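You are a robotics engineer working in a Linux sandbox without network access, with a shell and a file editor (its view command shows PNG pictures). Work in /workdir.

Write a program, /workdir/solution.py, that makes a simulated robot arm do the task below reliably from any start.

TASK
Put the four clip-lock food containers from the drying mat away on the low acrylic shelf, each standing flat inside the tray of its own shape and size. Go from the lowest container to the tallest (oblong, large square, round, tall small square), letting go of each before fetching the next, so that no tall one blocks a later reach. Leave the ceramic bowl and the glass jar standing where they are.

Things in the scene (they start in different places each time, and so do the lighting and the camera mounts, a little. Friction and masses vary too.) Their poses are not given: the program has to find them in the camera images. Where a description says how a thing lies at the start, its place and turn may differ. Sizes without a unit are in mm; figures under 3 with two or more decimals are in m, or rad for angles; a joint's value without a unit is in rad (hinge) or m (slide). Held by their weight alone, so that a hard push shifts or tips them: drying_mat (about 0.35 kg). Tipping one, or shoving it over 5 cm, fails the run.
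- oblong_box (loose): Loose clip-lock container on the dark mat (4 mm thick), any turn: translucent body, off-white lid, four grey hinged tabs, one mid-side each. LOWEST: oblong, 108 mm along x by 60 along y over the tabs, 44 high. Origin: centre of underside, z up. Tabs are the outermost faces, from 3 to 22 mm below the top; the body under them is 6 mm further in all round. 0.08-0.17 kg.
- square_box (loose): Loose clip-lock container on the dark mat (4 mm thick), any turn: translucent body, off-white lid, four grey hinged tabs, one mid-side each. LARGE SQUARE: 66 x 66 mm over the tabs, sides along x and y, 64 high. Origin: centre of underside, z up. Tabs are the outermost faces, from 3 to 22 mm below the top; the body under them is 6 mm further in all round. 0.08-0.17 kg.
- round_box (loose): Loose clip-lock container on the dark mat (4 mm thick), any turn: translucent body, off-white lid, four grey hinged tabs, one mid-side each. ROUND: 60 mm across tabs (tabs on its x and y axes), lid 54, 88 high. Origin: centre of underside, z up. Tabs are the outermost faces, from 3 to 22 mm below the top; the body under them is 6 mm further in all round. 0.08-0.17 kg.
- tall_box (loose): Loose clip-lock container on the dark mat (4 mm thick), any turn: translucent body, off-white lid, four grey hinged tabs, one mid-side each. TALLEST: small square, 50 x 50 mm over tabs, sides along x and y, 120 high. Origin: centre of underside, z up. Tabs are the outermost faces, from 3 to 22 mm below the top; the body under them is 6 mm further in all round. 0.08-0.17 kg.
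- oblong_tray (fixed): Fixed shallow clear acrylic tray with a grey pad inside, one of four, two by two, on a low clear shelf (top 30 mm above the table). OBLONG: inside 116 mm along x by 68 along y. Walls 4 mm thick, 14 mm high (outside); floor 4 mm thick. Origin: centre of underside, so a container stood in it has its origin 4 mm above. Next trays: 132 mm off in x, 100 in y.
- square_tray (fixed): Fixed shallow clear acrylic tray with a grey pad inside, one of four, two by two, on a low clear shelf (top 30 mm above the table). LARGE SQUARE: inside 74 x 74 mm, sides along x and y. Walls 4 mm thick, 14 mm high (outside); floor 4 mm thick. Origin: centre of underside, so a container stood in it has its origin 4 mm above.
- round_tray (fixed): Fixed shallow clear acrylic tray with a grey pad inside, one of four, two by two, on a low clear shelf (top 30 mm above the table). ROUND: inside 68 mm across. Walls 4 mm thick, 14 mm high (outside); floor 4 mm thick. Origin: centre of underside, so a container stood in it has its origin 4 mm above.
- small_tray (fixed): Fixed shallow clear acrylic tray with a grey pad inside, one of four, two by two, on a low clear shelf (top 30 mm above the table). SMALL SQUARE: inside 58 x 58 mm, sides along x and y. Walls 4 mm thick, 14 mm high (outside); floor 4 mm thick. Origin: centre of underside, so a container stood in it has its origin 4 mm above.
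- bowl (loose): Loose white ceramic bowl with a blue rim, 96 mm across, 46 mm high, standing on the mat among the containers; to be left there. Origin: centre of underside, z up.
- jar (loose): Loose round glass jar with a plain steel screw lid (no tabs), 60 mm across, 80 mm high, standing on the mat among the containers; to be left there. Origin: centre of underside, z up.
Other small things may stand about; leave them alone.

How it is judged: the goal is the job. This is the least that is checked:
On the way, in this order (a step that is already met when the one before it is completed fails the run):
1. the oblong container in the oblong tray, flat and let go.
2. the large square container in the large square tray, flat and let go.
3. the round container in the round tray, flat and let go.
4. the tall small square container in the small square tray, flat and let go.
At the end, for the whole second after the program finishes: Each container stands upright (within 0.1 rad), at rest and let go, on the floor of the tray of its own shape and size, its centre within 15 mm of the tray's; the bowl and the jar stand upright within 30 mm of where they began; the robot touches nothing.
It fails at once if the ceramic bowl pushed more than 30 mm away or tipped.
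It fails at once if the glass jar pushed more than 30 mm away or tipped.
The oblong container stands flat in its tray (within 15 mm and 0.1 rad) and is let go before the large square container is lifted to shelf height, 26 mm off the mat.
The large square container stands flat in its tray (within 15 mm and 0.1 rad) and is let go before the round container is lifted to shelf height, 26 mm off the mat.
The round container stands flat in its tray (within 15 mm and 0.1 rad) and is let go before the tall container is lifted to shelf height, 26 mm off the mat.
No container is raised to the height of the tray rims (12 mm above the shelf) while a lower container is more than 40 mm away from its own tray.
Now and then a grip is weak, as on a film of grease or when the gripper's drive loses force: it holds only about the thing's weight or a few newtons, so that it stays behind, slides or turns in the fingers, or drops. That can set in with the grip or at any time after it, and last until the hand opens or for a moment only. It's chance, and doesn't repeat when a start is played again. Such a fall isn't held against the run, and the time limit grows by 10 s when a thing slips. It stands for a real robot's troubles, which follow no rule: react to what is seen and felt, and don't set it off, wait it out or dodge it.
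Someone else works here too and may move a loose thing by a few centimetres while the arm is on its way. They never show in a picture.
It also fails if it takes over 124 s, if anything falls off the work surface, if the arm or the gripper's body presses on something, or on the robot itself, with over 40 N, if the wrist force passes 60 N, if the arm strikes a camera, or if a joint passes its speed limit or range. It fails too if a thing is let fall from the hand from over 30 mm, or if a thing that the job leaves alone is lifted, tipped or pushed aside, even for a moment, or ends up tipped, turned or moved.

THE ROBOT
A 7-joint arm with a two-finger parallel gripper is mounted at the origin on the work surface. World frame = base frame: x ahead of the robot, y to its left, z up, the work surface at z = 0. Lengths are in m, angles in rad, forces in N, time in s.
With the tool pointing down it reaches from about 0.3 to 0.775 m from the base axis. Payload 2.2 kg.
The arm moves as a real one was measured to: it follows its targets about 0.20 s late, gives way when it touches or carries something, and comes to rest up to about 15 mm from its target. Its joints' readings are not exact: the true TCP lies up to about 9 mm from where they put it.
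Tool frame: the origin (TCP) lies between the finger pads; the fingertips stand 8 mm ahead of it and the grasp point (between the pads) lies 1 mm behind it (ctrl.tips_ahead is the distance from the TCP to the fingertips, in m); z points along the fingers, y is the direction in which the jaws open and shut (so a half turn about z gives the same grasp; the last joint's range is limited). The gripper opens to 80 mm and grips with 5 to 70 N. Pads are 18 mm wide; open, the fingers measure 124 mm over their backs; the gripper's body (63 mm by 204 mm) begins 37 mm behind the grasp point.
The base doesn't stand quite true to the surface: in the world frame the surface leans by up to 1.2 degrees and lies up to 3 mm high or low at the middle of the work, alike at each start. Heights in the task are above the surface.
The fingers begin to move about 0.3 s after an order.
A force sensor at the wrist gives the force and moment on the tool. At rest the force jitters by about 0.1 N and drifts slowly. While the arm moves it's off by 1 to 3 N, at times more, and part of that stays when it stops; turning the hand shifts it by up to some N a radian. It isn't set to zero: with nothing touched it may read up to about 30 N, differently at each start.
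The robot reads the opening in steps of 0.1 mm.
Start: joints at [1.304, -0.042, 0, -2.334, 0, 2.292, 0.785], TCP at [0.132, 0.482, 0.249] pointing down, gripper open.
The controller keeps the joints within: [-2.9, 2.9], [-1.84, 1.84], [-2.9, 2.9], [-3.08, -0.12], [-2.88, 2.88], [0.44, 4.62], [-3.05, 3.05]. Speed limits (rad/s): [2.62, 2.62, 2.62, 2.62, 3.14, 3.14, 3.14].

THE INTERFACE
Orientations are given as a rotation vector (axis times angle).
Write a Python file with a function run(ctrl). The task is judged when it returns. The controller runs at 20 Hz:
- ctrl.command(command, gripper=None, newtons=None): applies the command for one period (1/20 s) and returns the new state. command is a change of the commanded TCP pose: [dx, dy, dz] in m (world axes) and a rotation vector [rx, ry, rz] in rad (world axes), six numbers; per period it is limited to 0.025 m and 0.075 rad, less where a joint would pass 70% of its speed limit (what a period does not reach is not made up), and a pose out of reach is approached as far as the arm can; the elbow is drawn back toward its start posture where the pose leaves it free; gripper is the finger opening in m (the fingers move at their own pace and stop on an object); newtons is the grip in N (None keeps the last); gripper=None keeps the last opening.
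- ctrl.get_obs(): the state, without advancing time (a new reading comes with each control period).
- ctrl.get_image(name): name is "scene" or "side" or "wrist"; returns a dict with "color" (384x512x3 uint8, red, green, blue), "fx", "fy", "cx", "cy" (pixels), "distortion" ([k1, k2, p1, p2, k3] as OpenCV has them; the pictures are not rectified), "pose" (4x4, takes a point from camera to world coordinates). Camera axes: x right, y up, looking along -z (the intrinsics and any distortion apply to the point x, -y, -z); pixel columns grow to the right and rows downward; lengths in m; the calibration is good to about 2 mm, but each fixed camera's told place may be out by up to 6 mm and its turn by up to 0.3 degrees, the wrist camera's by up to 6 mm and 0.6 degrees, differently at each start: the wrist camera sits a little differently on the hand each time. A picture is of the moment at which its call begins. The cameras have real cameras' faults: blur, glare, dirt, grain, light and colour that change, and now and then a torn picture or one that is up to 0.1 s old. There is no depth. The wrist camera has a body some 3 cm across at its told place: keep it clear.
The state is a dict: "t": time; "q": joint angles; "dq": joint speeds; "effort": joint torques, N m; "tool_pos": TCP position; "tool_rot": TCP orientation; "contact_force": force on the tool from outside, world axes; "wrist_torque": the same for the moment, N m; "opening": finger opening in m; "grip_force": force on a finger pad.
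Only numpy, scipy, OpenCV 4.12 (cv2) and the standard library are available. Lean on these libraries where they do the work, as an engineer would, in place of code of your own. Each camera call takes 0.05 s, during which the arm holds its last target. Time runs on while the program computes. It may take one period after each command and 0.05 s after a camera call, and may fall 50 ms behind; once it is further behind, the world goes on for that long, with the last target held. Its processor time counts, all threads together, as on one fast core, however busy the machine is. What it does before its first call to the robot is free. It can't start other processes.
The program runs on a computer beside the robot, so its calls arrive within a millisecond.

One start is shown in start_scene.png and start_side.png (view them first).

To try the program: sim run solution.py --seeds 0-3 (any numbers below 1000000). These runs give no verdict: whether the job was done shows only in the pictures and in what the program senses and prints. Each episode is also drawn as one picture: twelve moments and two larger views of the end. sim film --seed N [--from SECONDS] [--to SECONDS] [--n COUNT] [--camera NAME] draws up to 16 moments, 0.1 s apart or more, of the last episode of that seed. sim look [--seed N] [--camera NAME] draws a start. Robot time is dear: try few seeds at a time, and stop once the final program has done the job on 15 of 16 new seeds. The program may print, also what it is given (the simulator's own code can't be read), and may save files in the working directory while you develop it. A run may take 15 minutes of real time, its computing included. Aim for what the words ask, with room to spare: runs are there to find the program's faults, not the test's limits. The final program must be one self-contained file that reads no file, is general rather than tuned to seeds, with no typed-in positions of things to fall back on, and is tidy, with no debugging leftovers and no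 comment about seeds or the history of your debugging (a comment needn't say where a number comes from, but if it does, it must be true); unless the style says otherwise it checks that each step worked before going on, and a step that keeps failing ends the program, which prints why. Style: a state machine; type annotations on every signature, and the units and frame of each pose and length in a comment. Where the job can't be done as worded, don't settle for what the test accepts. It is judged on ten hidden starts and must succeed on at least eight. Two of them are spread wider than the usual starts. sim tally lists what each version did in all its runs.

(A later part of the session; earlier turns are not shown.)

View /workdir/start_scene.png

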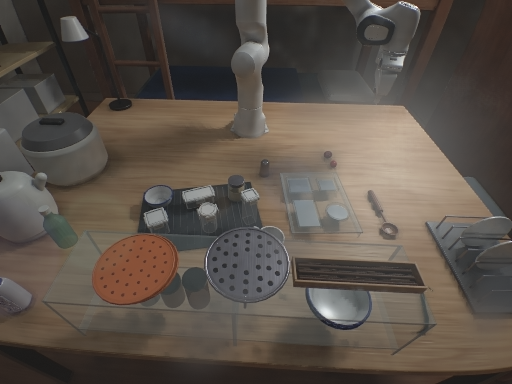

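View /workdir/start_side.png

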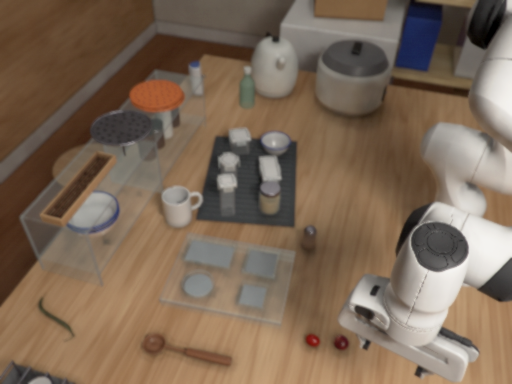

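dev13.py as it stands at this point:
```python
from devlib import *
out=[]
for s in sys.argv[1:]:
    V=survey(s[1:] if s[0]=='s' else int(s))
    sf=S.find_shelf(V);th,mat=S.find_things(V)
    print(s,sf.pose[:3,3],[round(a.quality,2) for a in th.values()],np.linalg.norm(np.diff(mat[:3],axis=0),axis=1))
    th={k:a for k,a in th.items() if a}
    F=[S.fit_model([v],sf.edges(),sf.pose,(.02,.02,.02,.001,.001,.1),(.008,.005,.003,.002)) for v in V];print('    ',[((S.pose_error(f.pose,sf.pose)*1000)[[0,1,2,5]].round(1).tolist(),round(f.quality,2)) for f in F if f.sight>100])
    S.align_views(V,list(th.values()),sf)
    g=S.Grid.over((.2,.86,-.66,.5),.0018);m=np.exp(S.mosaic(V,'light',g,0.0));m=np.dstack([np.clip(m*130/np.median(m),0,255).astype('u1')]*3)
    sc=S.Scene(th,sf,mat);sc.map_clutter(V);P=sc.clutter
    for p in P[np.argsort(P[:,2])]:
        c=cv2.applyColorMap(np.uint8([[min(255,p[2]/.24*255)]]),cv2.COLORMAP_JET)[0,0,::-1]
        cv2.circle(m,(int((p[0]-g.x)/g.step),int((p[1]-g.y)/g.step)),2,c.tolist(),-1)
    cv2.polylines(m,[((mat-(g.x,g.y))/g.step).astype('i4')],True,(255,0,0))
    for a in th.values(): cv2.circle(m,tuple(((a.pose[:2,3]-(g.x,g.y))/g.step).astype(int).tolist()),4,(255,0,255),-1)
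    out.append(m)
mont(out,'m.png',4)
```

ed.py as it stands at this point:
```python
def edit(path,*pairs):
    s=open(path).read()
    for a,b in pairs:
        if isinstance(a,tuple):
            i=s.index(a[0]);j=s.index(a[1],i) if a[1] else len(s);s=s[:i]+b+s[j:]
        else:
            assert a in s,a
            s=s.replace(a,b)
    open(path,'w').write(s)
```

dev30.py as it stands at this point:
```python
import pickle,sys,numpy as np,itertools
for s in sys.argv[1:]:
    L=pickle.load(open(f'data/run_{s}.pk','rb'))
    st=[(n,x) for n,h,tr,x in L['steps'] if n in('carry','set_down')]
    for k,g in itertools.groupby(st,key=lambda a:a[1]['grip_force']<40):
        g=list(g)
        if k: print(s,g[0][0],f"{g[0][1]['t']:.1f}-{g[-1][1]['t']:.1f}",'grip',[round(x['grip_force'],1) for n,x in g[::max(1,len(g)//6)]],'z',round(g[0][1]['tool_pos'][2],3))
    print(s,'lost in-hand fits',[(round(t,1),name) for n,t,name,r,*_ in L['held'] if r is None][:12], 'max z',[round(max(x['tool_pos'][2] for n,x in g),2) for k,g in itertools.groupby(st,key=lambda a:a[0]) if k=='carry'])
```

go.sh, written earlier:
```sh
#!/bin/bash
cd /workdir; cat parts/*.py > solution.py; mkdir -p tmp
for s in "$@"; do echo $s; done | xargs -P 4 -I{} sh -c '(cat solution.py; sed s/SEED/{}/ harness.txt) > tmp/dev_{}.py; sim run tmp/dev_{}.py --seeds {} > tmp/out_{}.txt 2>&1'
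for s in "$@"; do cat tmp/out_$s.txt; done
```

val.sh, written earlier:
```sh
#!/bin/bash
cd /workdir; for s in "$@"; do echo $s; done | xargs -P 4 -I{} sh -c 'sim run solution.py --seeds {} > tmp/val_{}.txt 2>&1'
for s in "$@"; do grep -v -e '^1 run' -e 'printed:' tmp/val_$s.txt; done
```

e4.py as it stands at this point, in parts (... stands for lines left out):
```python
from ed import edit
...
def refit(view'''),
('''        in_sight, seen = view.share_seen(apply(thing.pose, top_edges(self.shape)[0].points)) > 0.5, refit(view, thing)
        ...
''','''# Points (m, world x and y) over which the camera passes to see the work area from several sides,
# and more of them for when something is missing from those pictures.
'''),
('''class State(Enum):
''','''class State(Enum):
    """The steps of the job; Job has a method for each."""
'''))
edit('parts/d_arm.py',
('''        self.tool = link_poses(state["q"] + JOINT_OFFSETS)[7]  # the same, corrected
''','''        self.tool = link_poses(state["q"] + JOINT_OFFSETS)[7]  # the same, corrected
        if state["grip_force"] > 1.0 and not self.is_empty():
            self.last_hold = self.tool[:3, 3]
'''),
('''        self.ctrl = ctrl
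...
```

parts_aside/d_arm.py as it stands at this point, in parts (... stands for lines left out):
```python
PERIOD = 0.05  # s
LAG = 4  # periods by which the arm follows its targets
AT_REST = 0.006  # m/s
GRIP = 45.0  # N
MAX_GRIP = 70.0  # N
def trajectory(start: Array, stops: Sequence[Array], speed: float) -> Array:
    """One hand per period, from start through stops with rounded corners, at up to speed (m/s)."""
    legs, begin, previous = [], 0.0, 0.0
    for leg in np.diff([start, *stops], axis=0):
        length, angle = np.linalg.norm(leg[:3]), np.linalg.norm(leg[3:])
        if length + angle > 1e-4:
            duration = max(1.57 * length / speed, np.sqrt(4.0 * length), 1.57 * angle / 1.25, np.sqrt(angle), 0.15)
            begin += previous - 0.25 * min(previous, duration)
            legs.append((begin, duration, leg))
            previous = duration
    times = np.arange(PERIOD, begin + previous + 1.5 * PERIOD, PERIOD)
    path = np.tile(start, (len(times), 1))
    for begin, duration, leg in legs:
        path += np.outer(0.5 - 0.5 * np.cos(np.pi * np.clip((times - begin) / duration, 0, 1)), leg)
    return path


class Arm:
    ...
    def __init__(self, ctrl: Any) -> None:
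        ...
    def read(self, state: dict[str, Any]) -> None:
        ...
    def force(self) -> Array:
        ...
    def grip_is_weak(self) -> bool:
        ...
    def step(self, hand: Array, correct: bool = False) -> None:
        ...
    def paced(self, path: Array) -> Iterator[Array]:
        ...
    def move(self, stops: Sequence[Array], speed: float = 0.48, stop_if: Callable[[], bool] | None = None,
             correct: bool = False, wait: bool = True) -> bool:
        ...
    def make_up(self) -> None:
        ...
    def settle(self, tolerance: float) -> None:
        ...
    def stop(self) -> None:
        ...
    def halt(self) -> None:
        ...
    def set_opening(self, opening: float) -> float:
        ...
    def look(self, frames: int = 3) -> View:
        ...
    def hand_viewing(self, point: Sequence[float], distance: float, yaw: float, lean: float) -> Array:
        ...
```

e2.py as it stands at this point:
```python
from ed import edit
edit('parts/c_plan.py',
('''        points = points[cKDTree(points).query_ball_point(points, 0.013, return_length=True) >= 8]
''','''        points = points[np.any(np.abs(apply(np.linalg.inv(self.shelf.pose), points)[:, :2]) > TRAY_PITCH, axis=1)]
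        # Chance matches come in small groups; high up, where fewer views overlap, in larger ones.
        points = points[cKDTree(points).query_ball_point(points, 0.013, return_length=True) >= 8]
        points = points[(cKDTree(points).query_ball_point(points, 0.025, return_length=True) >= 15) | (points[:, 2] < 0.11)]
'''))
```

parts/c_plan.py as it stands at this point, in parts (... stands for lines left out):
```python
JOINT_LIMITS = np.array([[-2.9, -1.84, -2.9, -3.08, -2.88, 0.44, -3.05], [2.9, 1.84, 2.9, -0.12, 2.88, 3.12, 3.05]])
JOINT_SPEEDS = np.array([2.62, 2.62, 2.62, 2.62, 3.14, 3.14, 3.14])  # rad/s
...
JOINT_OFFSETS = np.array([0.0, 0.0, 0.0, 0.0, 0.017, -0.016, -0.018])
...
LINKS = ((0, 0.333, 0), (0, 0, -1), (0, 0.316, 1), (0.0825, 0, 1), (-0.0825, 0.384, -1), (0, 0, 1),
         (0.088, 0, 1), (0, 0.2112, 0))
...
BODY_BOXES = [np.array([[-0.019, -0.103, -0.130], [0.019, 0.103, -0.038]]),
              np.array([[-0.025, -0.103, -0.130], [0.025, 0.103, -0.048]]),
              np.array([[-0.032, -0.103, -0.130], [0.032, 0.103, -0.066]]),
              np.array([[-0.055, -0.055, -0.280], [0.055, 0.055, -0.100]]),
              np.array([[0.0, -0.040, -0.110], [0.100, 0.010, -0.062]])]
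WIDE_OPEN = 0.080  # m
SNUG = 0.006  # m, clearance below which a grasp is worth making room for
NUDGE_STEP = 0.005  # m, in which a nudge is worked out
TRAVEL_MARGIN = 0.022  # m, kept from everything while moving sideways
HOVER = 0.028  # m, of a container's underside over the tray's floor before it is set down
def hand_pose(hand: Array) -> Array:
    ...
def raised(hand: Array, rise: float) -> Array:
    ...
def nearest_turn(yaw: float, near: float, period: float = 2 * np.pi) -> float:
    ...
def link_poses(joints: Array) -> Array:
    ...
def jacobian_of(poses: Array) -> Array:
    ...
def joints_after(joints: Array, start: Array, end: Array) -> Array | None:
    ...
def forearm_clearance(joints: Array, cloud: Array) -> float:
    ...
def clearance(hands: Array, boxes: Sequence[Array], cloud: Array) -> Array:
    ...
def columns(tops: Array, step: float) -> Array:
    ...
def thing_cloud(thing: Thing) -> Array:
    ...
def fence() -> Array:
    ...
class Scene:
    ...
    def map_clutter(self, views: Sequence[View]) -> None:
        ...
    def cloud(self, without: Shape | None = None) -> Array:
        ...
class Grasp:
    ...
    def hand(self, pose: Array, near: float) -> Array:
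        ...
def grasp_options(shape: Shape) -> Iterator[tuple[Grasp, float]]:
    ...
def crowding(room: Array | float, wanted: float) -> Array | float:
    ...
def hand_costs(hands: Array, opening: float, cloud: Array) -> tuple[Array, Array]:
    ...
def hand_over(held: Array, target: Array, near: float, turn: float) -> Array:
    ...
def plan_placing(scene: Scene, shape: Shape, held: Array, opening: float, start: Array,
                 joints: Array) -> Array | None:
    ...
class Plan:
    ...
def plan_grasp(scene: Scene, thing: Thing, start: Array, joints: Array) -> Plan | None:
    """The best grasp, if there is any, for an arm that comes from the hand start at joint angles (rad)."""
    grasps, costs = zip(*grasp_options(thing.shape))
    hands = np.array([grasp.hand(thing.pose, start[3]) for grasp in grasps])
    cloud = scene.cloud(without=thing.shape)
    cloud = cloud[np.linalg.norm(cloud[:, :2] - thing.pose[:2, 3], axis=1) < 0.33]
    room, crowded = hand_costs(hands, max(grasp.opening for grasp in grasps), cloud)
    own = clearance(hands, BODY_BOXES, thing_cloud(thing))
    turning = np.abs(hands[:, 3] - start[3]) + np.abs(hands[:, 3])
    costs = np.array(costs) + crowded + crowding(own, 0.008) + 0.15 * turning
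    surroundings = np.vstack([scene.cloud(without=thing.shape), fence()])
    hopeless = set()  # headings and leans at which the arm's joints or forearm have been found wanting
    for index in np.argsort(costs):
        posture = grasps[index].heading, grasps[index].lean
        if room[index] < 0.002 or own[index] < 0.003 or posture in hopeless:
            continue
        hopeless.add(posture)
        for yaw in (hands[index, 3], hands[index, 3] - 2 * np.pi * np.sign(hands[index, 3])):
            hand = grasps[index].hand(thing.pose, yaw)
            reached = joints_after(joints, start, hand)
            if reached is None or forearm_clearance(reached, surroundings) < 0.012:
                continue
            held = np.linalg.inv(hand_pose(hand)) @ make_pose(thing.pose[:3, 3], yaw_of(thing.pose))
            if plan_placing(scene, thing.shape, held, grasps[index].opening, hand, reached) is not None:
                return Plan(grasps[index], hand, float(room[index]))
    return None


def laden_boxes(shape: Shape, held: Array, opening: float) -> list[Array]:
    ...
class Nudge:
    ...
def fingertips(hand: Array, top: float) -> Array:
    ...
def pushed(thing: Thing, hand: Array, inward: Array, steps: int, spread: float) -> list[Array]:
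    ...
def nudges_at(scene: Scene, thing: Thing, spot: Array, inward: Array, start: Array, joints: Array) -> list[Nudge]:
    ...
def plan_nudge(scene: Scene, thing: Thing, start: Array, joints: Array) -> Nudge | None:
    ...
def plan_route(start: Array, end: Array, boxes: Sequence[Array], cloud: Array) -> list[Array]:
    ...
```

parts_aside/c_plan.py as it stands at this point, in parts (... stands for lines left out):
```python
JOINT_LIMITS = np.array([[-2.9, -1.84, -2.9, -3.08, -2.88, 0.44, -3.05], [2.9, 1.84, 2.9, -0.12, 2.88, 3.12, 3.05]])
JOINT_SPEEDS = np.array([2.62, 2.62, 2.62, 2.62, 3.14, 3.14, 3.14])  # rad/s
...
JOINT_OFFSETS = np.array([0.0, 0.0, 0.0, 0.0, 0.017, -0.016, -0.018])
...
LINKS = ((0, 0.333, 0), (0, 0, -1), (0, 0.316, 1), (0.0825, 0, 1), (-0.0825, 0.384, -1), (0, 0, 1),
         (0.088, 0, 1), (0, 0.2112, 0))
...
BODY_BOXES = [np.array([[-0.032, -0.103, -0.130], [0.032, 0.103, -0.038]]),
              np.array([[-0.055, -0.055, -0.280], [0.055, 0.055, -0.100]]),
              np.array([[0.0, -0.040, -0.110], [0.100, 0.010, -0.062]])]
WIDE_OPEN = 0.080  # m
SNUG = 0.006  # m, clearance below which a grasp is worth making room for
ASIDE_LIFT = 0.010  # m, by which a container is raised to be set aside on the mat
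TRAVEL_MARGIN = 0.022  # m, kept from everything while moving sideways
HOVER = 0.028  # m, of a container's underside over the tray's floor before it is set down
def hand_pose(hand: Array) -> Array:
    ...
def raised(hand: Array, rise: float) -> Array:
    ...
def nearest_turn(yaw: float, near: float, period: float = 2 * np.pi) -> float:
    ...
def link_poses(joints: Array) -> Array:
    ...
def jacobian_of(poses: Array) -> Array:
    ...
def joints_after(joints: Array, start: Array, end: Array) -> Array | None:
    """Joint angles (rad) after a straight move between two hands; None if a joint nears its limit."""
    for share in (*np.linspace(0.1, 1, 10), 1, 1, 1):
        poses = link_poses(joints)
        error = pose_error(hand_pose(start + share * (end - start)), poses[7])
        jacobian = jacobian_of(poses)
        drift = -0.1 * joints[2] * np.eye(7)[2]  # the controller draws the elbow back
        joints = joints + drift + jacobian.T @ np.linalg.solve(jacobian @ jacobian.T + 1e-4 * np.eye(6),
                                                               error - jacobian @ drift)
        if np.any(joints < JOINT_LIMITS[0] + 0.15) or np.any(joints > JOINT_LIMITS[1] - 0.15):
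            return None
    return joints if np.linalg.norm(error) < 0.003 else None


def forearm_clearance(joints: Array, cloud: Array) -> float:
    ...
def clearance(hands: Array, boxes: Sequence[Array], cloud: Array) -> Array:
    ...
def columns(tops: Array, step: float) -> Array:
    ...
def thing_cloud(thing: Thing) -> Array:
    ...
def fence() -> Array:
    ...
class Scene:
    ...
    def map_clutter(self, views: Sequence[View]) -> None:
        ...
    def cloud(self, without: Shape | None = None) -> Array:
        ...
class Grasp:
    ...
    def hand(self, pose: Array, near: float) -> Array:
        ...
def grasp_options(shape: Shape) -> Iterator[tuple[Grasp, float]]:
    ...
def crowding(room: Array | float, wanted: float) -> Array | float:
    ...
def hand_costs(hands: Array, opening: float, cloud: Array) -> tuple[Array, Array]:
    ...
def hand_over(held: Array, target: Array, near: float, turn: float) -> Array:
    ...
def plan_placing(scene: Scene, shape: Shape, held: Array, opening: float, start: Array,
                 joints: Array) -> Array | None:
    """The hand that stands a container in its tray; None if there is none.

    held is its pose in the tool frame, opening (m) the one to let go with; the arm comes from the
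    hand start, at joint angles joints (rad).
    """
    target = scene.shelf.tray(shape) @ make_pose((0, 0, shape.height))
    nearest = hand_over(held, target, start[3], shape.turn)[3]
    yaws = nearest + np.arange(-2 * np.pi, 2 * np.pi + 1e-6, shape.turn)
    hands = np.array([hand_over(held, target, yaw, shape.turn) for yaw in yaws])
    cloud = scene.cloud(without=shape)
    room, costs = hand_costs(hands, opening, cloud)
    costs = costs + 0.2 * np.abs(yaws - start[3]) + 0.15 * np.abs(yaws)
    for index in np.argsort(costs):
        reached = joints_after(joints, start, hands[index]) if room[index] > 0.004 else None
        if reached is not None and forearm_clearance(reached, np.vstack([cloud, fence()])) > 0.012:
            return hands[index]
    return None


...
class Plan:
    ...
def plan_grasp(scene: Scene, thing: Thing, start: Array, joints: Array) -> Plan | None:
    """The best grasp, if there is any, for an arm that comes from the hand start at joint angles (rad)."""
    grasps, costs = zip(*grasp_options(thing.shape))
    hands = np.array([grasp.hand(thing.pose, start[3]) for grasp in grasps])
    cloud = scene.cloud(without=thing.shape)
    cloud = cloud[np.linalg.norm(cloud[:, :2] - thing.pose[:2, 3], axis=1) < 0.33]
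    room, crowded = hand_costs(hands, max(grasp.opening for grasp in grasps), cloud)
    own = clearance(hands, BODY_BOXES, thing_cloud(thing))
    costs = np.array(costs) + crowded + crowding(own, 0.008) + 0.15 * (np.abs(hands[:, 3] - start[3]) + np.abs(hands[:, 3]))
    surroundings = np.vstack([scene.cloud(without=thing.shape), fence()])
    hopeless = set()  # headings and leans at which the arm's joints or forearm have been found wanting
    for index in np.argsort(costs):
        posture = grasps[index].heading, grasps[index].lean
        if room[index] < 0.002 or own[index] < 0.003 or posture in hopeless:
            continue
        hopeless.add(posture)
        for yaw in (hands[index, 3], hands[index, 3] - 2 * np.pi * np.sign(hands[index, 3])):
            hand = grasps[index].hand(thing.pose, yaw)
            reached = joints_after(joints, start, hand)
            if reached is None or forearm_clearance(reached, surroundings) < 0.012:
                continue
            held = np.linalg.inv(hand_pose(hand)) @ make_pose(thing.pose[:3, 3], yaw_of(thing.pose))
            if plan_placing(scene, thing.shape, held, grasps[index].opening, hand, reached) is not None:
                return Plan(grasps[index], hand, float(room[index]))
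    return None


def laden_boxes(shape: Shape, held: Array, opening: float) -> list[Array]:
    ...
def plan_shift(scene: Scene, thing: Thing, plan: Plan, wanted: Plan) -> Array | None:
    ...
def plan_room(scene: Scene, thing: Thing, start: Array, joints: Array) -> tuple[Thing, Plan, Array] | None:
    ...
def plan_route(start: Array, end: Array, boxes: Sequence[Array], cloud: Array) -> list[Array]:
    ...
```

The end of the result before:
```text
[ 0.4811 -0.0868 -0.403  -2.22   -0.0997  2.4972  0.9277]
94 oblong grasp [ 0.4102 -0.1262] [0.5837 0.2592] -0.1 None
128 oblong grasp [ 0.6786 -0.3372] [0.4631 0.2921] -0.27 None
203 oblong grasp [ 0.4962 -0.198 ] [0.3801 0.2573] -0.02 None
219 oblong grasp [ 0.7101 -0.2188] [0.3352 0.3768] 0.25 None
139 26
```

```bash
cd /workdir && cat >> harness.txt <<'E'

_tk = Job.take
def take(self):
    r = _tk(self); self.held[0, 3] += 0.014; print('   FAKE offset'); return r
Job.take = take
_nc = Job.next_container
def next_container(self, w):
    r = _nc(self, w)
    if self.shape is CONTAINERS[1]: raise Failure('test over')
    return r
Job.next_container = next_container
E
./go.sh 113; cp harness0.txt harness.txt; python3 dev13.py 113 >/dev/null
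```

View /workdir/m.png

```text
seed 113: ran (45.82 s, 2.12 s of it while the program computed)
  peaks (forces smoothed over 0.04 s; joint_speed as a share of its limit): {'wrist_N': 7.91, 'joint_speed': 0.46}
  printed:
       [0.0-17.7] survey mount [-4.7 -0.7  0.7] [('tall square', [544.0, -343.0, 118.0], 1.0), ('round', [432.0, -239.0, 90.0], 0.88), ('large square', [434.0, -338.0, 63.0], 1.0), ('oblong', [554.0, -458.0, 41.0], 1.0), ('bowl', [420.0, -466.0, 44.0], 0.7), ('jar', [561.0, -210.0, 78.0], 0.6)]
       [17.7-22.6] inspect [ 551.3 -454.2   43.8] q1.00 own 1.97 yaw -1.17 lean 0.0 back 0.003 d 0.016 room [19.9][26.1]
       [22.6-26.2] approach [ 552.1 -453.9   45. ] q1.00 err [ 0.6 -0.4 -0.6 -2.1 -2.2 -0.7]
       FAKE offset
       [26.2-27.1] take w 59.9 held [ 17.7  -0.5 -15.1] lean -0.001
      27.2 s  oblong container: slips as it is lifted
       [27.1-27.2] carry 
       [27.2-28.4] put_back 
       FAKE offset
       [28.4-29.2] take w 59.7 held [ 17.4  -0.6 -15. ] lean -0.001
      36.7 s  oblong container: stopped 11 mm over the tray's floor
       [34.8-37.4] set_down w 59.7 held [ 17.4  -0.6 -15. ] lean -0.001 off [ 2.7  4.1 19.5] shelfmove [-1.9  3.8  0. ]
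      39.4 s  oblong container: stopped 11 mm over the tray's floor
       [37.4-40.1] set_down w 59.7 held [ 17.4  -0.6 -15. ] lean -0.001 off [-6.6  2.  23.6] shelfmove [-1.9  3.8  0. ]
       [40.1-42.4] set_down w 59.7 held [ 17.4  -0.6 -15. ] lean -0.001 off [8.8 0.6 1.6] shelfmove [-1.9  3.8  0. ]
      44.5 s  oblong container: stands in its tray
    Stopped in state RELEASE: test over.
seed 113 drawn, picture: /workdir/pics/film_53_113.png
1 run
```

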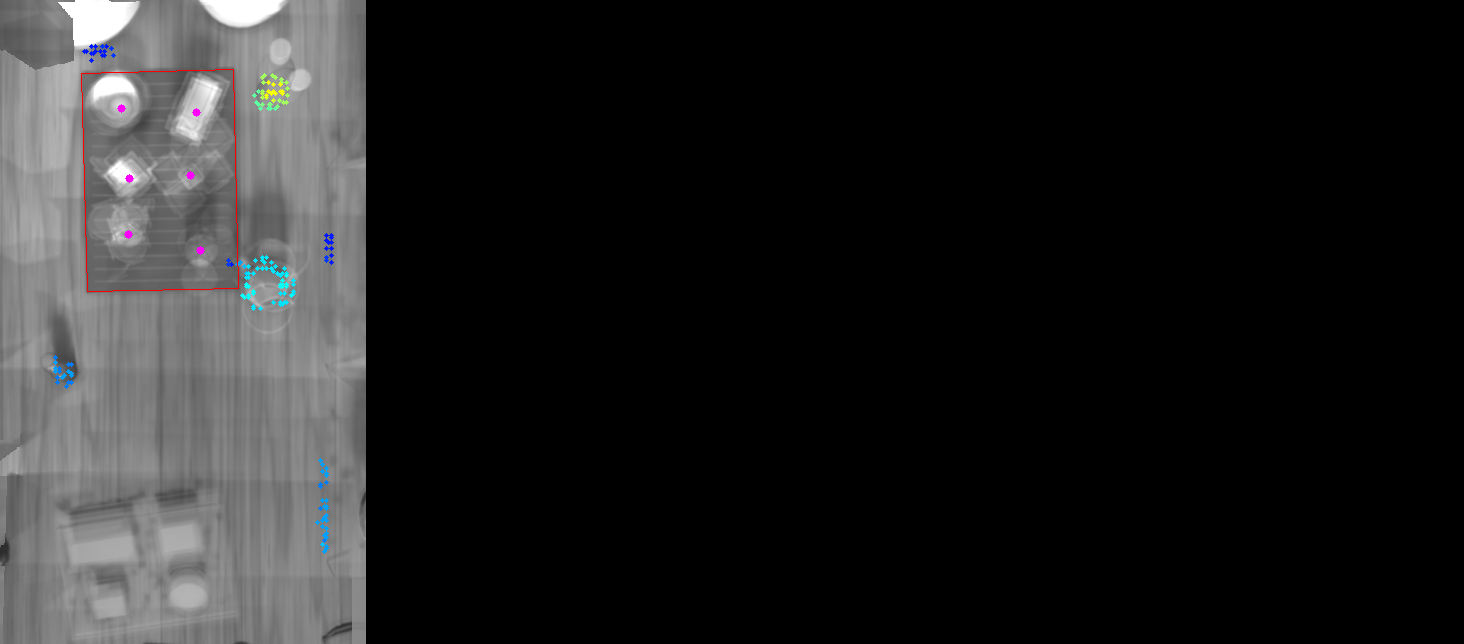

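```bash
cd /workdir && cat parts/*.py > solution.py; cat parts/e_task.py; python3 - <<'E'
import ast
t=ast.parse(open('/workdir/solution.py').read())
for n in ast.walk(t):
    if isinstance(n,ast.FunctionDef) and (n.returns is None or any(a.annotation is None and a.arg!='self' for a in n.args.args)): print('unannotated',n.name)
E
grep -niE 'seed|debug|todo' solution.py
```

```text


# ------------------------------------------------------------------------------ the state machine
# Points (m, world x and y) over which the camera passes to see the work area from several sides,
# and more of them for when something is missing from those pictures.
SURVEY_STOPS = ((0.47, 0.44), (0.58, 0.43), (0.50, 0.28), (0.52, 0.12), (0.41, 0.03), (0.44, -0.14),
                (0.44, -0.32), (0.58, -0.44), (0.65, -0.32), (0.60, -0.14), (0.65, 0.04))
SECOND_LOOK_AT_MAT = ((0.56, -0.04), (0.37, -0.08), (0.35, -0.26), (0.36, -0.42))
SECOND_LOOK_AT_SHELF = ((0.63, 0.24), (0.38, 0.34), (0.40, 0.14))
SURVEY_HEIGHT = 0.46  # m, of the camera over the surface
CAMERA_LEAN = 0.36  # rad, the hand's lean at which the camera looks straight down
BUMP = 8.0  # N, a change of force that means the hand has met something
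MAX_SLIDE = 0.022  # m, by which a container can slide down in the fingers and still be held
LEAST_LIFT = 0.09  # m, world z: a carried container clears small things even if the survey missed them
# Shifts (m, along and across the hand's heading) for the first try at a tray and those after meeting its rim.
SET_DOWN_SHIFTS = ((0.0, 0.0), (-0.008, 0.0), (0.008, 0.0), (0.0, 0.006), (0.0, -0.006), (0.0, 0.0))
MAX_TRIES = 6  # at one container


class State(Enum):
    """The steps of the job; Job has a method for each."""
    SURVEY = auto()
    INSPECT = auto()
    NUDGE = auto()
    APPROACH = auto()
    GRASP = auto()
    CARRY = auto()
    SET_DOWN = auto()
    PUT_BACK = auto()
    RELEASE = auto()
    SEARCH = auto()
    REVIEW = auto()
    DONE = auto()


def in_sight(view: View, thing: Thing) -> bool:
    """Whether most of a thing's top should show in a view."""
    return view.share_seen(apply(thing.pose, top_edges(thing.shape)[0].points)) > 0.6


def refit(view: View, thing: Thing, slack: Sequence[float] | None = None) -> Thing | None:
    """A thing's pose afresh from a close view, if it is still within a few mm of where it was."""
    fits = [fit_model([view], top_edges(thing.shape), thing.pose, slack or standing_slack(thing.shape), reaches)
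            for reaches in ((0.003, 0.003, 0.002), (0.009, 0.005, 0.003, 0.002))]
    fit = max(fits, key=lambda fit: fit.quality)
    good = fit.sight > 25 and fit.quality > (0.6 if thing.shape.tab else 0.45)
    return Thing(thing.shape, fit.pose, fit.quality) if good else None


def relocate(view: View, thing: Thing, scene: Scene) -> Thing | None:
    """A standing thing's pose afresh from a close view, even if someone has moved it by some cm."""
    found = refit(view, thing)
    if found and found.quality > (0.75 if thing.shape.tab else 0.45):
        return found
    others = [other for other in scene.things.values() if other.shape is not thing.shape]
    return find_thing([view], thing.shape, area_round(thing.pose, 0.13), thing.pose[2, 3], others) or found


class Job:
    """One method per state; each does its step, checks it and returns the next state."""

    def __init__(self, ctrl: Any) -> None:
        self.arm = Arm(ctrl)
        self.scene: Scene  # set by SURVEY
        self.grasp: Grasp  # set by INSPECT, for APPROACH
        self.push: Nudge  # set by INSPECT, for NUDGE
        self.shape = CONTAINERS[0]  # the container being worked on
        self.pick = self.arm.hand  # the hand that takes it
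        self.held = np.eye(4)  # its pose in the tool frame while it is held
        self.seen = np.eye(4)  # the same as the camera makes it out, by which a slip is noticed
        self.tries = dict.fromkeys(CONTAINERS, 0)
        self.misses = 0  # how often it has stopped short of the tray's floor in this grasp
        self.doubts = dict.fromkeys(CONTAINERS, 0)  # grasps given up on the camera's word alone
        self.unreviewed = list(CONTAINERS)
        self.handlers: dict[State, Callable[[], State]] = {
            State.SURVEY: self.survey, State.INSPECT: self.inspect, State.NUDGE: self.nudge,
            State.APPROACH: self.approach, State.GRASP: self.take, State.CARRY: self.carry,
            State.SET_DOWN: self.set_down, State.PUT_BACK: self.put_back, State.RELEASE: self.release,
            State.SEARCH: self.search, State.REVIEW: self.review}

    # ---- helpers
    def say(self, message: str) -> None:
        """Print a line of the log."""
        print(f"{self.arm.state['t']:6.1f} s  {self.shape.name} container: {message}")

    def count_try(self) -> None:
        """Count another attempt at the container, and give up after too many."""
        self.tries[self.shape] += 1
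        if self.tries[self.shape] > MAX_TRIES:
            raise Failure(f"the {self.shape.name} container is not in its tray after {MAX_TRIES} tries")

    def note_fall(self) -> State:
        """The container has left the fingers: expect it below the place where it was last held."""
        self.say("fell from the fingers")
        self.scene.things[self.shape] = Thing(self.shape, make_pose((*self.arm.last_hold[:2], self.shape.height)))
        return State.SEARCH

    def clear_above(self, hand: Array) -> Array:
        """A hand, raised until it is well clear of everything with its fingers open."""
        cloud = self.scene.cloud()
        while clearance(hand[None], BODY_BOXES + finger_boxes(WIDE_OPEN), cloud)[0] < TRAVEL_MARGIN:
            hand = raised(hand, 0.01)
        return hand

    def route_to(self, end: Array) -> list[Array]:
        """Hands that take the empty hand over everything in between, and down to a hand."""
        return plan_route(self.arm.hand, end, BODY_BOXES + finger_boxes(WIDE_OPEN), self.scene.cloud())

    def travel(self, end: Array) -> None:
        """Take the empty hand to a hand, or to above it if that is not clear."""
        self.arm.move(self.route_to(self.clear_above(end)))
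        self.arm.make_up()

    def sweep(self, stops: Sequence[Sequence[float]]) -> list[View]:
        """Pictures from high above points (m, world x and y), looking straight down."""
        views = []
        for x, y in stops:
            clear = raised(self.arm.hand, max(0.24 - self.arm.hand[2], 0.0))
            self.arm.move([clear, self.arm.hand_viewing((x, y, 0.0), SURVEY_HEIGHT, 0.0, CAMERA_LEAN)])
            views.append(self.arm.look())
        return views

    def see_held(self, view: View, starts: Sequence[Array], swing: float = 0.1) -> Array | None:
        """The held container's pose in the tool frame, fitted from the best of some poses in that frame.

        swing (rad) is how far it may be expected to have turned about the jaws' axis.
        """
        jaws = int(abs(self.held[1, 1]) > 0.7)  # which of its axes runs along the jaws
        slack = np.array([0.01, 0.01, 0.01, 0.003, 0.003, 0.03])
        slack[jaws], slack[3 + jaws] = 0.002, swing
        fits = [fit_model([view], top_edges(self.shape), view.tool @ start, slack) for start in starts]
        fit = max(fits, key=lambda fit: fit.quality * min(fit.sight, 40))
        return np.linalg.inv(view.tool) @ fit.pose if fit.quality > 0.55 and fit.sight >= 15 else None

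    def find_held(self, view: View) -> Array | None:
        """Like see_held, for a container that may have slid down or swung about the jaws' axis."""
        down = view.tool[2, :3] * -1.0
        starts = []
        for slide, swing in itertools.product((0.0, 0.006, 0.012, 0.018), np.arange(-0.9, 0.91, 0.15)):
            shift = make_pose(slide * down)
            shift[:3, :3] = cv2.Rodrigues(np.array([0.0, swing, 0.0]))[0]
            starts.append(shift @ self.seen)
        return self.see_held(view, starts)

    def has_shifted(self, seen: Array | None, shift: float = 0.006) -> bool:
        """Whether a pose in the tool frame (None: not found) is more than shift (m) from the last one seen."""
        return seen is None or bool(np.linalg.norm(seen[:3, 3] - self.seen[:3, 3]) > shift)

    def heed_camera(self) -> bool:
        """Whether to give up a grasp that feels good but looks bad; glare can make every one look so."""
        self.doubts[self.shape] += 1
        return self.doubts[self.shape] <= 2

    def follow_slip(self, seen: Array) -> None:
        """Take over a new pose of the held container in the tool frame.

        Light and shade can feign a small swing, which would misplace the foot of a high container.
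        """
        if self.shape is CONTAINERS[0] or abs(pose_error(seen, self.seen)[4]) > 0.15:
            self.held = seen @ np.linalg.inv(self.seen) @ self.held
        else:
            self.held = make_pose(seen[:3, 3] - self.seen[:3, 3]) @ self.held
        self.seen = seen

    def refit_shelf(self, view: View) -> None:
        """Place the shelf afresh from a close view, unless containers hide too much of the pads."""
        shelf = self.scene.shelf
        for thing in self.scene.things.values():
            if gap(thing.pose, shelf.pose) < 0.25:
                view.hide(thing.pose, solid(thing.shape) + [[-0.002], [0.002]])
        fit = fit_model([view], shelf.edges(), shelf.pose, (0.003, 0.003, 0.0001, 0.0003, 0.0003, 0.001),
                        (0.007, 0.005, 0.003, 0.002))
        if fit.quality > 0.4 and fit.quality * fit.sight > 20 and gap(fit.pose, shelf.pose) < 0.008:
            shelf.pose = fit.pose

    def in_tray(self, thing: Thing) -> bool:
        """Whether a container stands flat on the floor of its tray."""
        offset = np.linalg.inv(self.scene.shelf.tray(thing.shape)) @ thing.pose
        return bool(np.abs(offset[:2, 3]).max() < 0.011 and offset[2, 3] < thing.shape.height + 0.007
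                    and tilt_of(offset) < (0.09 if thing.shape.turn == np.pi else 0.14))

    def next_container(self, when_none: State) -> State:
        """Turn to the lowest container that is not in its tray."""
        for shape in CONTAINERS:
            if not self.in_tray(self.scene.things[shape]):
                self.shape = shape
                return State.INSPECT
        return when_none

    def feel_way(self, hand: Array, speed: float, laden: bool = False) -> bool:
        """Go straight to a hand at up to speed (m/s).

        False, and at rest, if the hand met something first or, if laden, lost its load.
        """
        arm, before = self.arm, self.arm.force()
        if arm.move([hand], speed, correct=True,
                    stop_if=lambda: np.linalg.norm(arm.force() - before) > BUMP or (laden and arm.is_empty())):
            return True
        arm.halt()
        return False

    def touch_down(self, hand: Array) -> None:
        """Lower the held container until it is felt to be supported, at most to a hand."""
        arm, forces = self.arm, [self.arm.force()[2]] * 8
        for z in [*np.arange(arm.hand[2], hand[2], -0.03 * PERIOD), *[hand[2]] * (LAG + 2)]:
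            arm.step(np.r_[hand[:2], z, hand[3:]], correct=True)
            forces.append(arm.force()[2])
            if min(forces[-2:]) - np.median(forces[-12:-4]) > 2.0 and forces[-1] - forces[0] > 3.0:
                arm.halt()
                return

    # ---- states
    def survey(self) -> State:
        """Calibrate the wrist camera, then find the things, the trays and the clutter."""
        start = self.arm.look()
        views = self.sweep(SURVEY_STOPS)
        mount = calibrate_mount([start, *views[:2]])
        if mount is None:
            mount = calibrate_mount(views)
        if mount is None:
            raise Failure("the fingers cannot be made out in the wrist picture")
        self.arm.mount = mount
        for view in views:
            view.set_mount(mount)
        shelf = find_shelf(views)
        if shelf is None:
            views += self.sweep(SECOND_LOOK_AT_SHELF)
            shelf = find_shelf(views)
        if shelf is None:
            raise Failure("the trays cannot be found")
        things, mat = find_things(views)
        if len(things) < len((*CONTAINERS, BOWL, JAR)):
            views += self.sweep(SECOND_LOOK_AT_MAT)
            things, mat = find_things(views)
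        if mat is None:  # a bowl or a jar that is still missing is mapped along with the clutter
            raise Failure("the four containers cannot be found on a mat")
        align_views(views, list(things.values()), shelf)
        self.scene = Scene(things, shelf, mat)
        self.scene.map_clutter(views)
        return State.INSPECT

    def inspect(self) -> State:
        """Look at the container and its neighbours from close by, and choose the grasp."""
        arm, things = self.arm, self.scene.things
        self.count_try()
        arm.opening, arm.grip = WIDE_OPEN, GRIP
        plan = plan_grasp(self.scene, things[self.shape], arm.hand, arm.state["q"])
        self.travel(arm.hand_viewing(things[self.shape].pose[:3, 3], 0.25, *(plan.hand[3:] if plan else (0.0, 0.0))))
        view = arm.look()
        target = relocate(view, things[self.shape], self.scene)
        if target is None:
            self.say("not where it was")
            return State.SEARCH
        things[self.shape] = target
        if self.in_tray(target):
            return self.next_container(State.REVIEW)
        for thing in list(things.values()):
            seen = relocate(view, thing, self.scene) if thing is not target and in_sight(view, thing) else None
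            if seen and (seen.quality > 0.6 or gap(seen.pose, thing.pose) < 0.012):
                things[thing.shape] = seen
        plan = plan_grasp(self.scene, target, arm.hand, arm.state["q"])
        push = plan_nudge(self.scene, target, arm.hand, arm.state["q"]) if plan is None or plan.room < SNUG else None
        if push:
            self.push = push
            return State.NUDGE
        if plan is None:
            raise Failure(f"the gripper has no room to take the {self.shape.name} container")
        self.grasp, self.pick = plan.grasp, plan.hand
        return State.APPROACH

    def nudge(self) -> State:
        """Push a hemmed-in container clear with the closed fingertips; INSPECT then sees where it has got to."""
        arm, push, thing = self.arm, self.push, self.scene.things[self.shape]
        self.say("hemmed in; nudging it clear")
        arm.opening = 0.0
        arm.move([*self.route_to(push.start)[:2], raised(push.start, 0.03)], 0.3, correct=True)
        view = arm.look()
        seen = refit(view, thing)
        if in_sight(view, thing) and (seen is None or gap(seen.pose, thing.pose) > 0.006):
            self.say("moved while the hand came down")
        else:
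            arm.settle(0.003)
            if self.feel_way(push.start, 0.05) and self.feel_way(push.end, 0.06):
                self.scene.things[self.shape] = Thing(self.shape, push.result)
        back = (push.start - push.end) * 0.006 / np.linalg.norm(push.start - push.end)
        arm.move([arm.hand + back, self.clear_above(arm.hand + back)], 0.25, correct=True, wait=False)
        return State.INSPECT

    def approach(self) -> State:
        """Bring the open fingers just over the lid, aim again, and go down round the container."""
        arm, things = self.arm, self.scene.things
        rise = self.grasp.depth + 0.024
        arm.opening = self.grasp.opening
        arm.move([*self.route_to(self.pick)[:2], raised(self.pick, rise)], 0.25, correct=True)
        seen = refit(arm.look(), things[self.shape])
        if seen is None or gap(seen.pose, things[self.shape].pose) > 0.006:
            self.say("moved while the hand came down")
            return self.next_container(State.REVIEW)
        things[self.shape] = seen
        self.pick = self.grasp.hand(seen.pose, self.pick[3])
        arm.move([raised(self.pick, rise - 0.006)], correct=True, wait=False)
        arm.settle(0.003)
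        if not self.feel_way(self.pick, 0.05):
            self.say("the hand met something on the way down")
            arm.move([raised(self.pick, rise)], 0.1, correct=True)
            return self.next_container(State.REVIEW)
        arm.settle(0.002)
        return State.GRASP

    def take(self) -> State:
        """Close the fingers, and check by their opening and by sight that they hold the container."""
        arm = self.arm
        width = arm.set_opening(0.0)
        self.held = np.linalg.inv(arm.tool) @ self.scene.things[self.shape].pose
        self.held[1, 3] = 0.0
        view = arm.look()
        held, seen = self.see_held(view, [self.held], 0.0001), self.see_held(view, [self.held])
        if abs(width - self.grasp.width) > 0.007 or ((held is None or seen is None) and self.heed_camera()):
            self.say(f"bad grasp, fingers {1000 * width:.0f} mm apart")
            return State.RELEASE
        self.held = self.held if held is None else held
        self.seen, self.misses = self.held if seen is None else seen, 0
        return State.CARRY

    def carry(self) -> State:
        """Lift the container and take it to just over its tray, watching that it stays in the fingers."""
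        arm, shape = self.arm, self.shape
        placing = plan_placing(self.scene, shape, self.held, self.grasp.opening, arm.hand, arm.state["q"])
        if placing is None:
            self.say("cannot be set down as it is held")
            return State.RELEASE
        boxes = laden_boxes(shape, self.held, self.grasp.width)
        route = plan_route(raised(arm.hand, LEAST_LIFT), raised(placing, HOVER), boxes,
                           self.scene.cloud(without=shape))
        periods = itertools.count()

        def over_its_place() -> bool:
            return bool(np.linalg.norm(arm.hand[:2] - self.pick[:2]) < 0.012)

        def in_trouble() -> bool:
            if arm.is_empty():
                return True
            shifted = next(periods) % 4 == 3 and all(
                self.has_shifted(self.see_held(arm.look(1), [self.seen])) for _ in range(2))
            if not (shifted or arm.grip_is_weak()):
                return False
            arm.grip = MAX_GRIP
            return over_its_place() and (arm.grip_is_weak() or self.heed_camera())

        if arm.move(route, 0.42, in_trouble):
            return State.SET_DOWN
        if over_its_place():
            self.say("slips as it is lifted")
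            return State.PUT_BACK
        return self.note_fall()

    def set_down(self) -> State:
        """Aim by what is seen of the container and the trays, and lower it onto the tray's floor."""
        arm, shape = self.arm, self.shape
        arm.make_up()
        view = arm.look()
        if arm.is_empty():
            return self.note_fall()
        seen = self.see_held(view, [self.seen])
        if self.has_shifted(seen):
            self.say("has shifted in the fingers")
            seen = self.find_held(view)
        if seen is not None and self.has_shifted(seen, 0.003):
            self.follow_slip(seen)
        self.scene.things[shape] = Thing(shape, view.tool @ self.held)
        if self.misses == 0:
            self.refit_shelf(view)
        target = self.scene.shelf.tray(shape) @ make_pose((0, 0, shape.height))
        place = hand_over(self.held, target, arm.hand[3], shape.turn)
        place[:3] = apply(make_pose(place[:3], place[3]), np.array([*SET_DOWN_SHIFTS[self.misses], 0.0]))
        arm.move([raised(place, HOVER - 0.006)], 0.1, correct=True, wait=False)
        arm.settle(0.003)
        self.touch_down(raised(place, -0.010))
        height = arm.tool[2, 3] - place[2]
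        last = self.misses == len(SET_DOWN_SHIFTS) - 1  # if it stops short everywhere, it has slid in the fingers
        if height < (MAX_SLIDE if last else 0.007):
            return State.RELEASE
        if last:
            raise Failure(f"the {shape.name} container does not go down into its tray")
        self.say(f"stopped {1000 * height:.0f} mm over the tray's floor")
        self.misses += 1
        arm.move([raised(place, HOVER)], 0.1)
        return State.SET_DOWN

    def put_back(self) -> State:
        """Take a slipping container straight back down to where it stood."""
        arm = self.arm
        arm.stop()
        lifted = arm.hand[2] - self.pick[2]
        if not self.feel_way(self.pick, 0.12, laden=True):
            if arm.is_empty() or arm.tool[2, 3] - self.pick[2] < MAX_SLIDE:
                return State.RELEASE
            self.count_try()  # too high to let go
            return State.PUT_BACK
        if lifted > 0.012:
            return State.RELEASE
        self.count_try()  # it has not left the ground: a fresh grip will do
        arm.grip = GRIP
        arm.set_opening(self.grasp.opening)
        arm.settle(0.002)
        return State.GRASP

    def release(self) -> State:
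        """Let go, rise clear, and see where the container stands."""
        arm, things = self.arm, self.scene.things
        if not arm.is_empty():
            things[self.shape] = Thing(self.shape, arm.tool @ self.held)
        arm.set_opening(self.grasp.opening)
        arm.move([raised(arm.hand, self.grasp.depth + 0.035)], 0.1, correct=True)
        seen = refit(arm.look(), things[self.shape], (0.02, 0.02, 0.01, 0.03, 0.03, 0.3))
        if seen is None:
            return State.INSPECT
        things[self.shape] = seen
        if self.in_tray(things[self.shape]):
            self.say("stands in its tray")
        return self.next_container(State.REVIEW)

    def search(self) -> State:
        """Find a container that has been lost from sight."""
        arm, things, shape = self.arm, self.scene.things, self.shape
        arm.opening = WIDE_OPEN
        arm.stop()
        x, y = np.clip(things[shape].pose[:2, 3], (0.42, -0.36), (0.58, 0.34))
        views = self.sweep([(x, y - 0.08), (x + 0.07, y), (x, y + 0.08)])
        others = [thing for thing in things.values() if thing.shape is not shape]
        for floor in (0.0, TRAY_FLOOR):
            found = find_thing(views, shape, WORK_AREA, floor + shape.height, others)
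            if found:
                things[shape] = found
                return self.next_container(State.REVIEW)
        raise Failure(f"the {shape.name} container cannot be found standing")

    def review(self) -> State:
        """Check from above that all four still stand in their trays."""
        things = self.scene.things
        self.travel(self.arm.hand_viewing(self.scene.shelf.pose[:3, 3], 0.40, 0.0, CAMERA_LEAN))
        view = self.arm.look()
        while self.unreviewed:
            self.shape = self.unreviewed.pop(0)
            seen = relocate(view, things[self.shape], self.scene)
            if seen is None:
                return State.SEARCH
            if gap(seen.pose, things[self.shape].pose) > 0.012:
                things[self.shape] = seen
        return self.next_container(State.DONE)


def run(ctrl: Any) -> None:
    """Put the four containers away; if a step keeps failing, stop and print why."""
    job, state = Job(ctrl), State.SURVEY
    try:
        while state is not State.DONE:
            state = job.handlers[state]()
        print("Done: all four containers stand in their trays.")
    except Failure as failure:
        print(f"Stopped in state {state.name}: {failure}.")
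```

```bash
cd /workdir && cat > e8.py <<'E'
from ed import edit
edit('parts/e_task.py',
("# m, world z: a carried container clears small things even if the survey missed them","# m, along world z; a carried container then clears small things that the survey may miss"),
("# grasps given up on the camera's word alone","# how often a grasp has felt good but looked bad"),
("down = view.tool[2, :3] * -1.0","down = -view.tool[2, :3]  # tool frame"),
('''        self.tries = dict.fromkeys(CONTAINERS, 0)
        self.misses = 0  # how often it has stopped short of the tray's floor in this grasp
''','''        self.misses = 0  # how often it has stopped short of the tray's floor in this grasp
        self.tries = dict.fromkeys(CONTAINERS, 0)
'''))
E
python3 e8.py; cat parts/*.py > solution.py; awk 'length>120' solution.py; md5sum solution.py; ./val.sh 200 201 202 203
```

```text
d13e74fa38473ea354528202896aeb03  solution.py
seed 200: ran (113.9 s, 2.4 s of it while the program computed)
  peaks (forces smoothed over 0.04 s; joint_speed as a share of its limit): {'wrist_N': 5.63, 'joint_speed': 0.48}
      36.3 s  oblong container: stands in its tray
      68.7 s  large square container: stands in its tray
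      77.9 s  round container: slips as it is lifted
      79.9 s  round container: slips as it is lifted
      82.0 s  round container: slips as it is lifted
      90.6 s  round container: stands in its tray
     107.5 s  tall square container: stands in its tray
    Done: all four containers stand in their trays.
seed 200 drawn, picture: /workdir/pics/film_56_200.png
seed 201: ran (83.48 s, 2.33 s of it while the program computed)
  peaks (forces smoothed over 0.04 s; joint_speed as a share of its limit): {'wrist_N': 7.34, 'joint_speed': 0.46}
      37.2 s  oblong container: stands in its tray
      52.0 s  large square container: stands in its tray
      65.3 s  round container: stands in its tray
      80.0 s  tall square container: stands in its tray
    Done: all four containers stand in their trays.
seed 201 drawn, picture: /workdir/pics/film_55_201.png
seed 202: ran (89.53 s, 2.27 s of it while the program computed)
  peaks (forces smoothed over 0.04 s; joint_speed as a share of its limit): {'wrist_N': 5.63, 'joint_speed': 0.51}
      36.3 s  oblong container: stands in its tray
      51.1 s  large square container: stands in its tray
      68.1 s  round container: stands in its tray
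      85.0 s  tall square container: stands in its tray
    Done: all four containers stand in their trays.
seed 202 drawn, picture: /workdir/pics/film_54_202.png
seed 203: ran (93.87 s, 3.67 s of it while the program computed)
  peaks (forces smoothed over 0.04 s; joint_speed as a share of its limit): {'wrist_N': 5.24, 'joint_speed': 0.52}
      21.6 s  oblong container: hemmed in; nudging it clear
      43.6 s  oblong container: stands in its tray
      58.1 s  large square container: stands in its tray
      74.5 s  round container: stands in its tray
      90.5 s  tall square container: stands in its tray
    Done: all four containers stand in their trays.
seed 203 drawn, picture: /workdir/pics/film_57_203.png
```

```bash
cd /workdir && sim film --seed 200 --from 38 --to 69 --n 16 --camera side
```

```text
picture: /workdir/pics/part_2_200.png
```

View /workdir/pics/part_2_200.png

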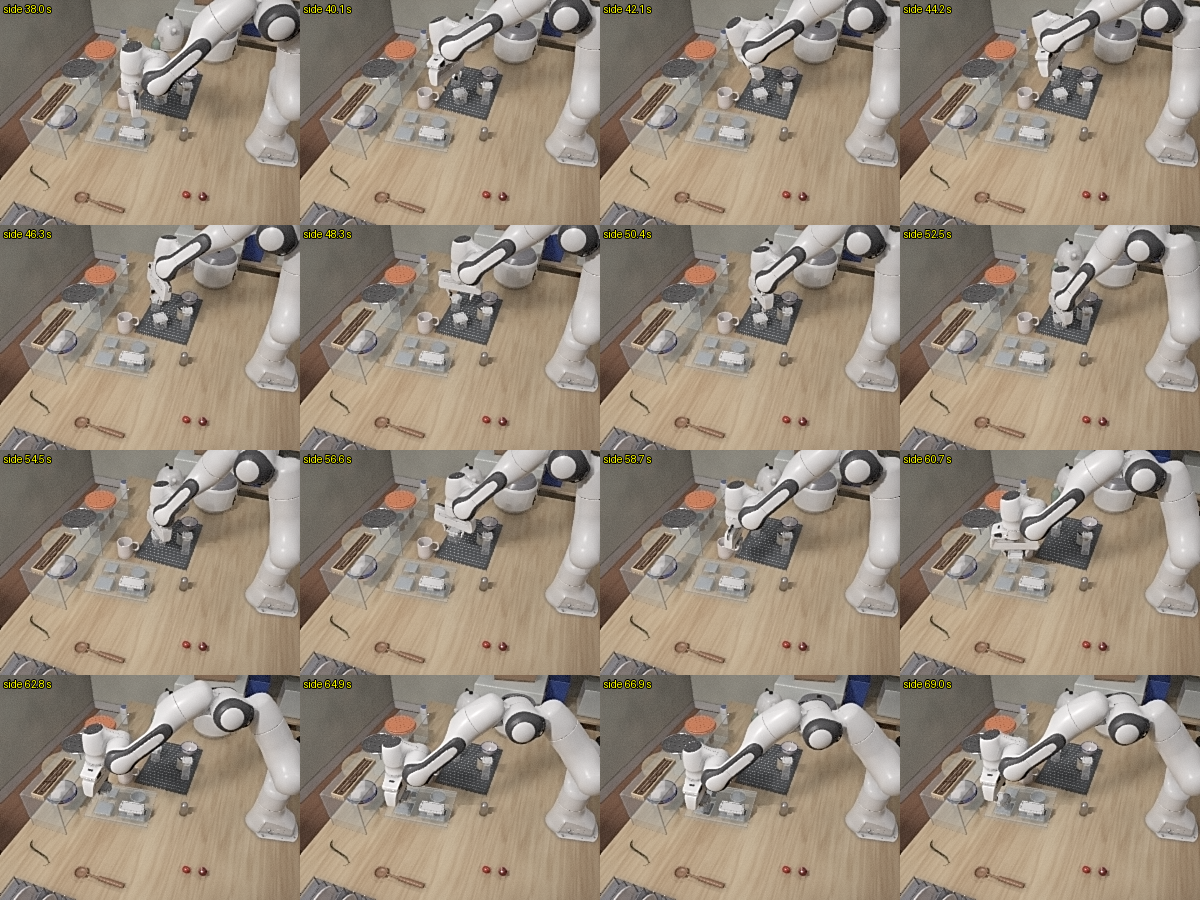

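```bash
cd /workdir && cat > e9.py <<'E'
from ed import edit
edit('parts/d_arm.py',
('''AT_REST =''','''RAMP = 0.6  # s, longest time taken to gather or lose speed
TURN_SPEED = 1.25  # rad/s, of the hand
AT_REST ='''),
('''            duration = max(1.57 * length / speed, np.sqrt(4.0 * length), 1.57 * angle / 1.25, np.sqrt(angle), 0.15)
''','''            least = max(length / speed, angle / TURN_SPEED)  # s, at full speed throughout
            duration = max(min(1.57 * least, least + 0.73 * RAMP), np.sqrt(4.0 * length), np.sqrt(angle), 0.15)
'''),
('''        path += np.outer(0.5 - 0.5 * np.cos(np.pi * np.clip((times - begin) / duration, 0, 1)), leg)
''','''        to_rest = np.minimum(times - PERIOD / 2 - begin, begin + duration - times + PERIOD / 2)  # s
        pace = np.sin(np.pi / 2 * np.clip(to_rest / min(RAMP, duration / 2), 0, 1))
        path += np.outer(np.cumsum(pace) / pace.sum(), leg)
'''))
edit('parts/c_plan.py',
(("    turning = np.abs(hands","    return None\n\n\ndef laden"),'''    costs = np.array(costs) + crowded + crowding(own, 0.008)
    # The wrist may wind either way to reach a heading.
    yaws = np.array([hands[:, 3], hands[:, 3] - 2 * np.pi * np.sign(hands[:, 3])])
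    costs = costs + 0.2 * np.abs(yaws - start[3]) + 0.15 * np.abs(yaws)
    surroundings = np.vstack([scene.cloud(without=thing.shape), fence()])
    hopeless = set()  # postures in which the arm's joints or forearm have been found wanting
    for way, index in zip(*np.unravel_index(np.argsort(costs, axis=None), costs.shape)):
        grasp = grasps[index]
        posture = way, grasp.heading, grasp.lean
        if room[index] < 0.002 or own[index] < 0.003 or posture in hopeless:
            continue
        hopeless.add(posture)
        hand = grasp.hand(thing.pose, yaws[way, index])
        reached = joints_after(joints, start, hand)
        if reached is None or forearm_clearance(reached, surroundings) < 0.012:
            continue
        held = np.linalg.inv(hand_pose(hand)) @ make_pose(thing.pose[:3, 3], yaw_of(thing.pose))
        if plan_placing(scene, thing.shape, held, grasp.opening, hand, reached) is not None:
            return Plan(grasp, hand, float(room[index]))
'''))
E
python3 e9.py; python3 dev22.py | tail -2; ./go.sh 200 | grep -v -e ' take ' ; python3 dev30.py 200
```

```text
nudges 38.0
fail [5 0 1 0] <4 [0 1 0 0] <6 [0 1 0 0] <10 [33  6  1  0] t 1.2232080163777783 2.2537980569999974
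seed 200: ran (85.67 s, 3.02 s of it while the program computed)
  peaks (forces smoothed over 0.04 s; joint_speed as a share of its limit): {'wrist_N': 5.32, 'joint_speed': 0.53}
  printed:
       [0.0-17.6] survey mount [-0.5  1.7 -1.4] [('tall square', [396.0, -169.0, 118.0], 1.0), ('round', [587.0, -256.0, 86.0], 0.9), ('large square', [522.0, -134.0, 64.0], 0.96), ('oblong', [552.0, -377.0, 44.0], 1.0), ('bowl', [427.0, -378.0, 45.0], 0.89), ('jar', [430.0, -244.0, 79.0], 0.5)]
       [17.6-23.1] inspect [ 553.3 -378.7   45.4] q1.00 own 1.41 yaw -1.73 lean 0.0 back 0.003 d 0.016 room [22.4][16.1]
       [23.1-26.6] approach [ 552.5 -378.4   45.4] q1.00 err [ 0.9 -0.9 -0.4 -4.5  0.3  1.5]
       [31.6-33.7] set_down w 59.7 held [  4.8  -0.1 -15.8] lean -0.005 off [ 1.  -0.1  3.1] shelfmove [0. 0. 0.]
      35.8 s  oblong container: stands in its tray
       [33.7-35.8] release off [1.2 0.  2.5] tilt 0.002 yaw 0.012 q1.00
       [35.8-38.2] inspect [ 521.2 -134.8   64.8] q1.00 own 0.74 yaw 0.74 lean 0.0 back -0.007 d 0.016 room [11.4][40.]
       [38.2-41.8] approach [ 521.8 -134.5   65.8] q1.00 err [ 0.9 -0.3 -0.5 -1.3 -1.   1.6]
       [47.4-49.6] set_down w 65.6 held [ -8.   -0.2 -15.9] lean 0.001 off [ 0.2 -0.5  2.5] shelfmove [ 2.5 -4.3  0. ]
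      51.7 s  large square container: stands in its tray
       [49.6-51.7] release off [-0.1 -0.5  2.4] tilt 0.028 yaw -0.003 q1.00
       [51.7-54.8] inspect [ 586.2 -258.6   86.9] q1.00 own 0.13 yaw 1.70 lean 0.0 back 0.003 d 0.016 room [39.9][40.]
       [54.8-58.5] approach [ 586.5 -258.8   87.6] q0.93 err [ 1.6 -0.9 -0.8 -1.1 -1.  -2.4]
       [62.1-64.0] set_down w 59.7 held [  1.9   0.2 -15.7] lean 0.000 off [ 0.6 -0.9 -0.3] shelfmove [ 1.8 -2.7  0. ]
      66.0 s  round container: stands in its tray
       [64.0-66.0] release off [ 0.6 -0.8 -0.8] tilt 0.003 yaw 0.004 q0.89
       [66.0-68.3] inspect [ 395.2 -170.7  120. ] q1.00 own 0.22 yaw 1.79 lean 0.0 back 0.003 d 0.016 room [40.][40.]
       [68.3-71.9] approach [ 396.4 -169.2  121.7] q1.00 err [ 0.6 -0.4  0.2 -0.2 -2.   0.1]
       [76.4-78.1] set_down w 49.7 held [  1.9   0.3 -16.4] lean 0.001 off [ 0.5 -0.6  1.4] shelfmove [ 1.8 -2.7  0. ]
      80.1 s  tall square container: stands in its tray
       [78.1-80.1] release off [-0.5 -2.1  1.9] tilt 0.021 yaw 0.013 q1.00
       [80.1-84.3] review 
    Done: all four containers stand in their trays.
seed 200 drawn, picture: /workdir/pics/film_58_200.png
1 run
200 lost in-hand fits [] max z [np.float64(0.14), np.float64(0.16), np.float64(0.16), np.float64(0.25)]
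```

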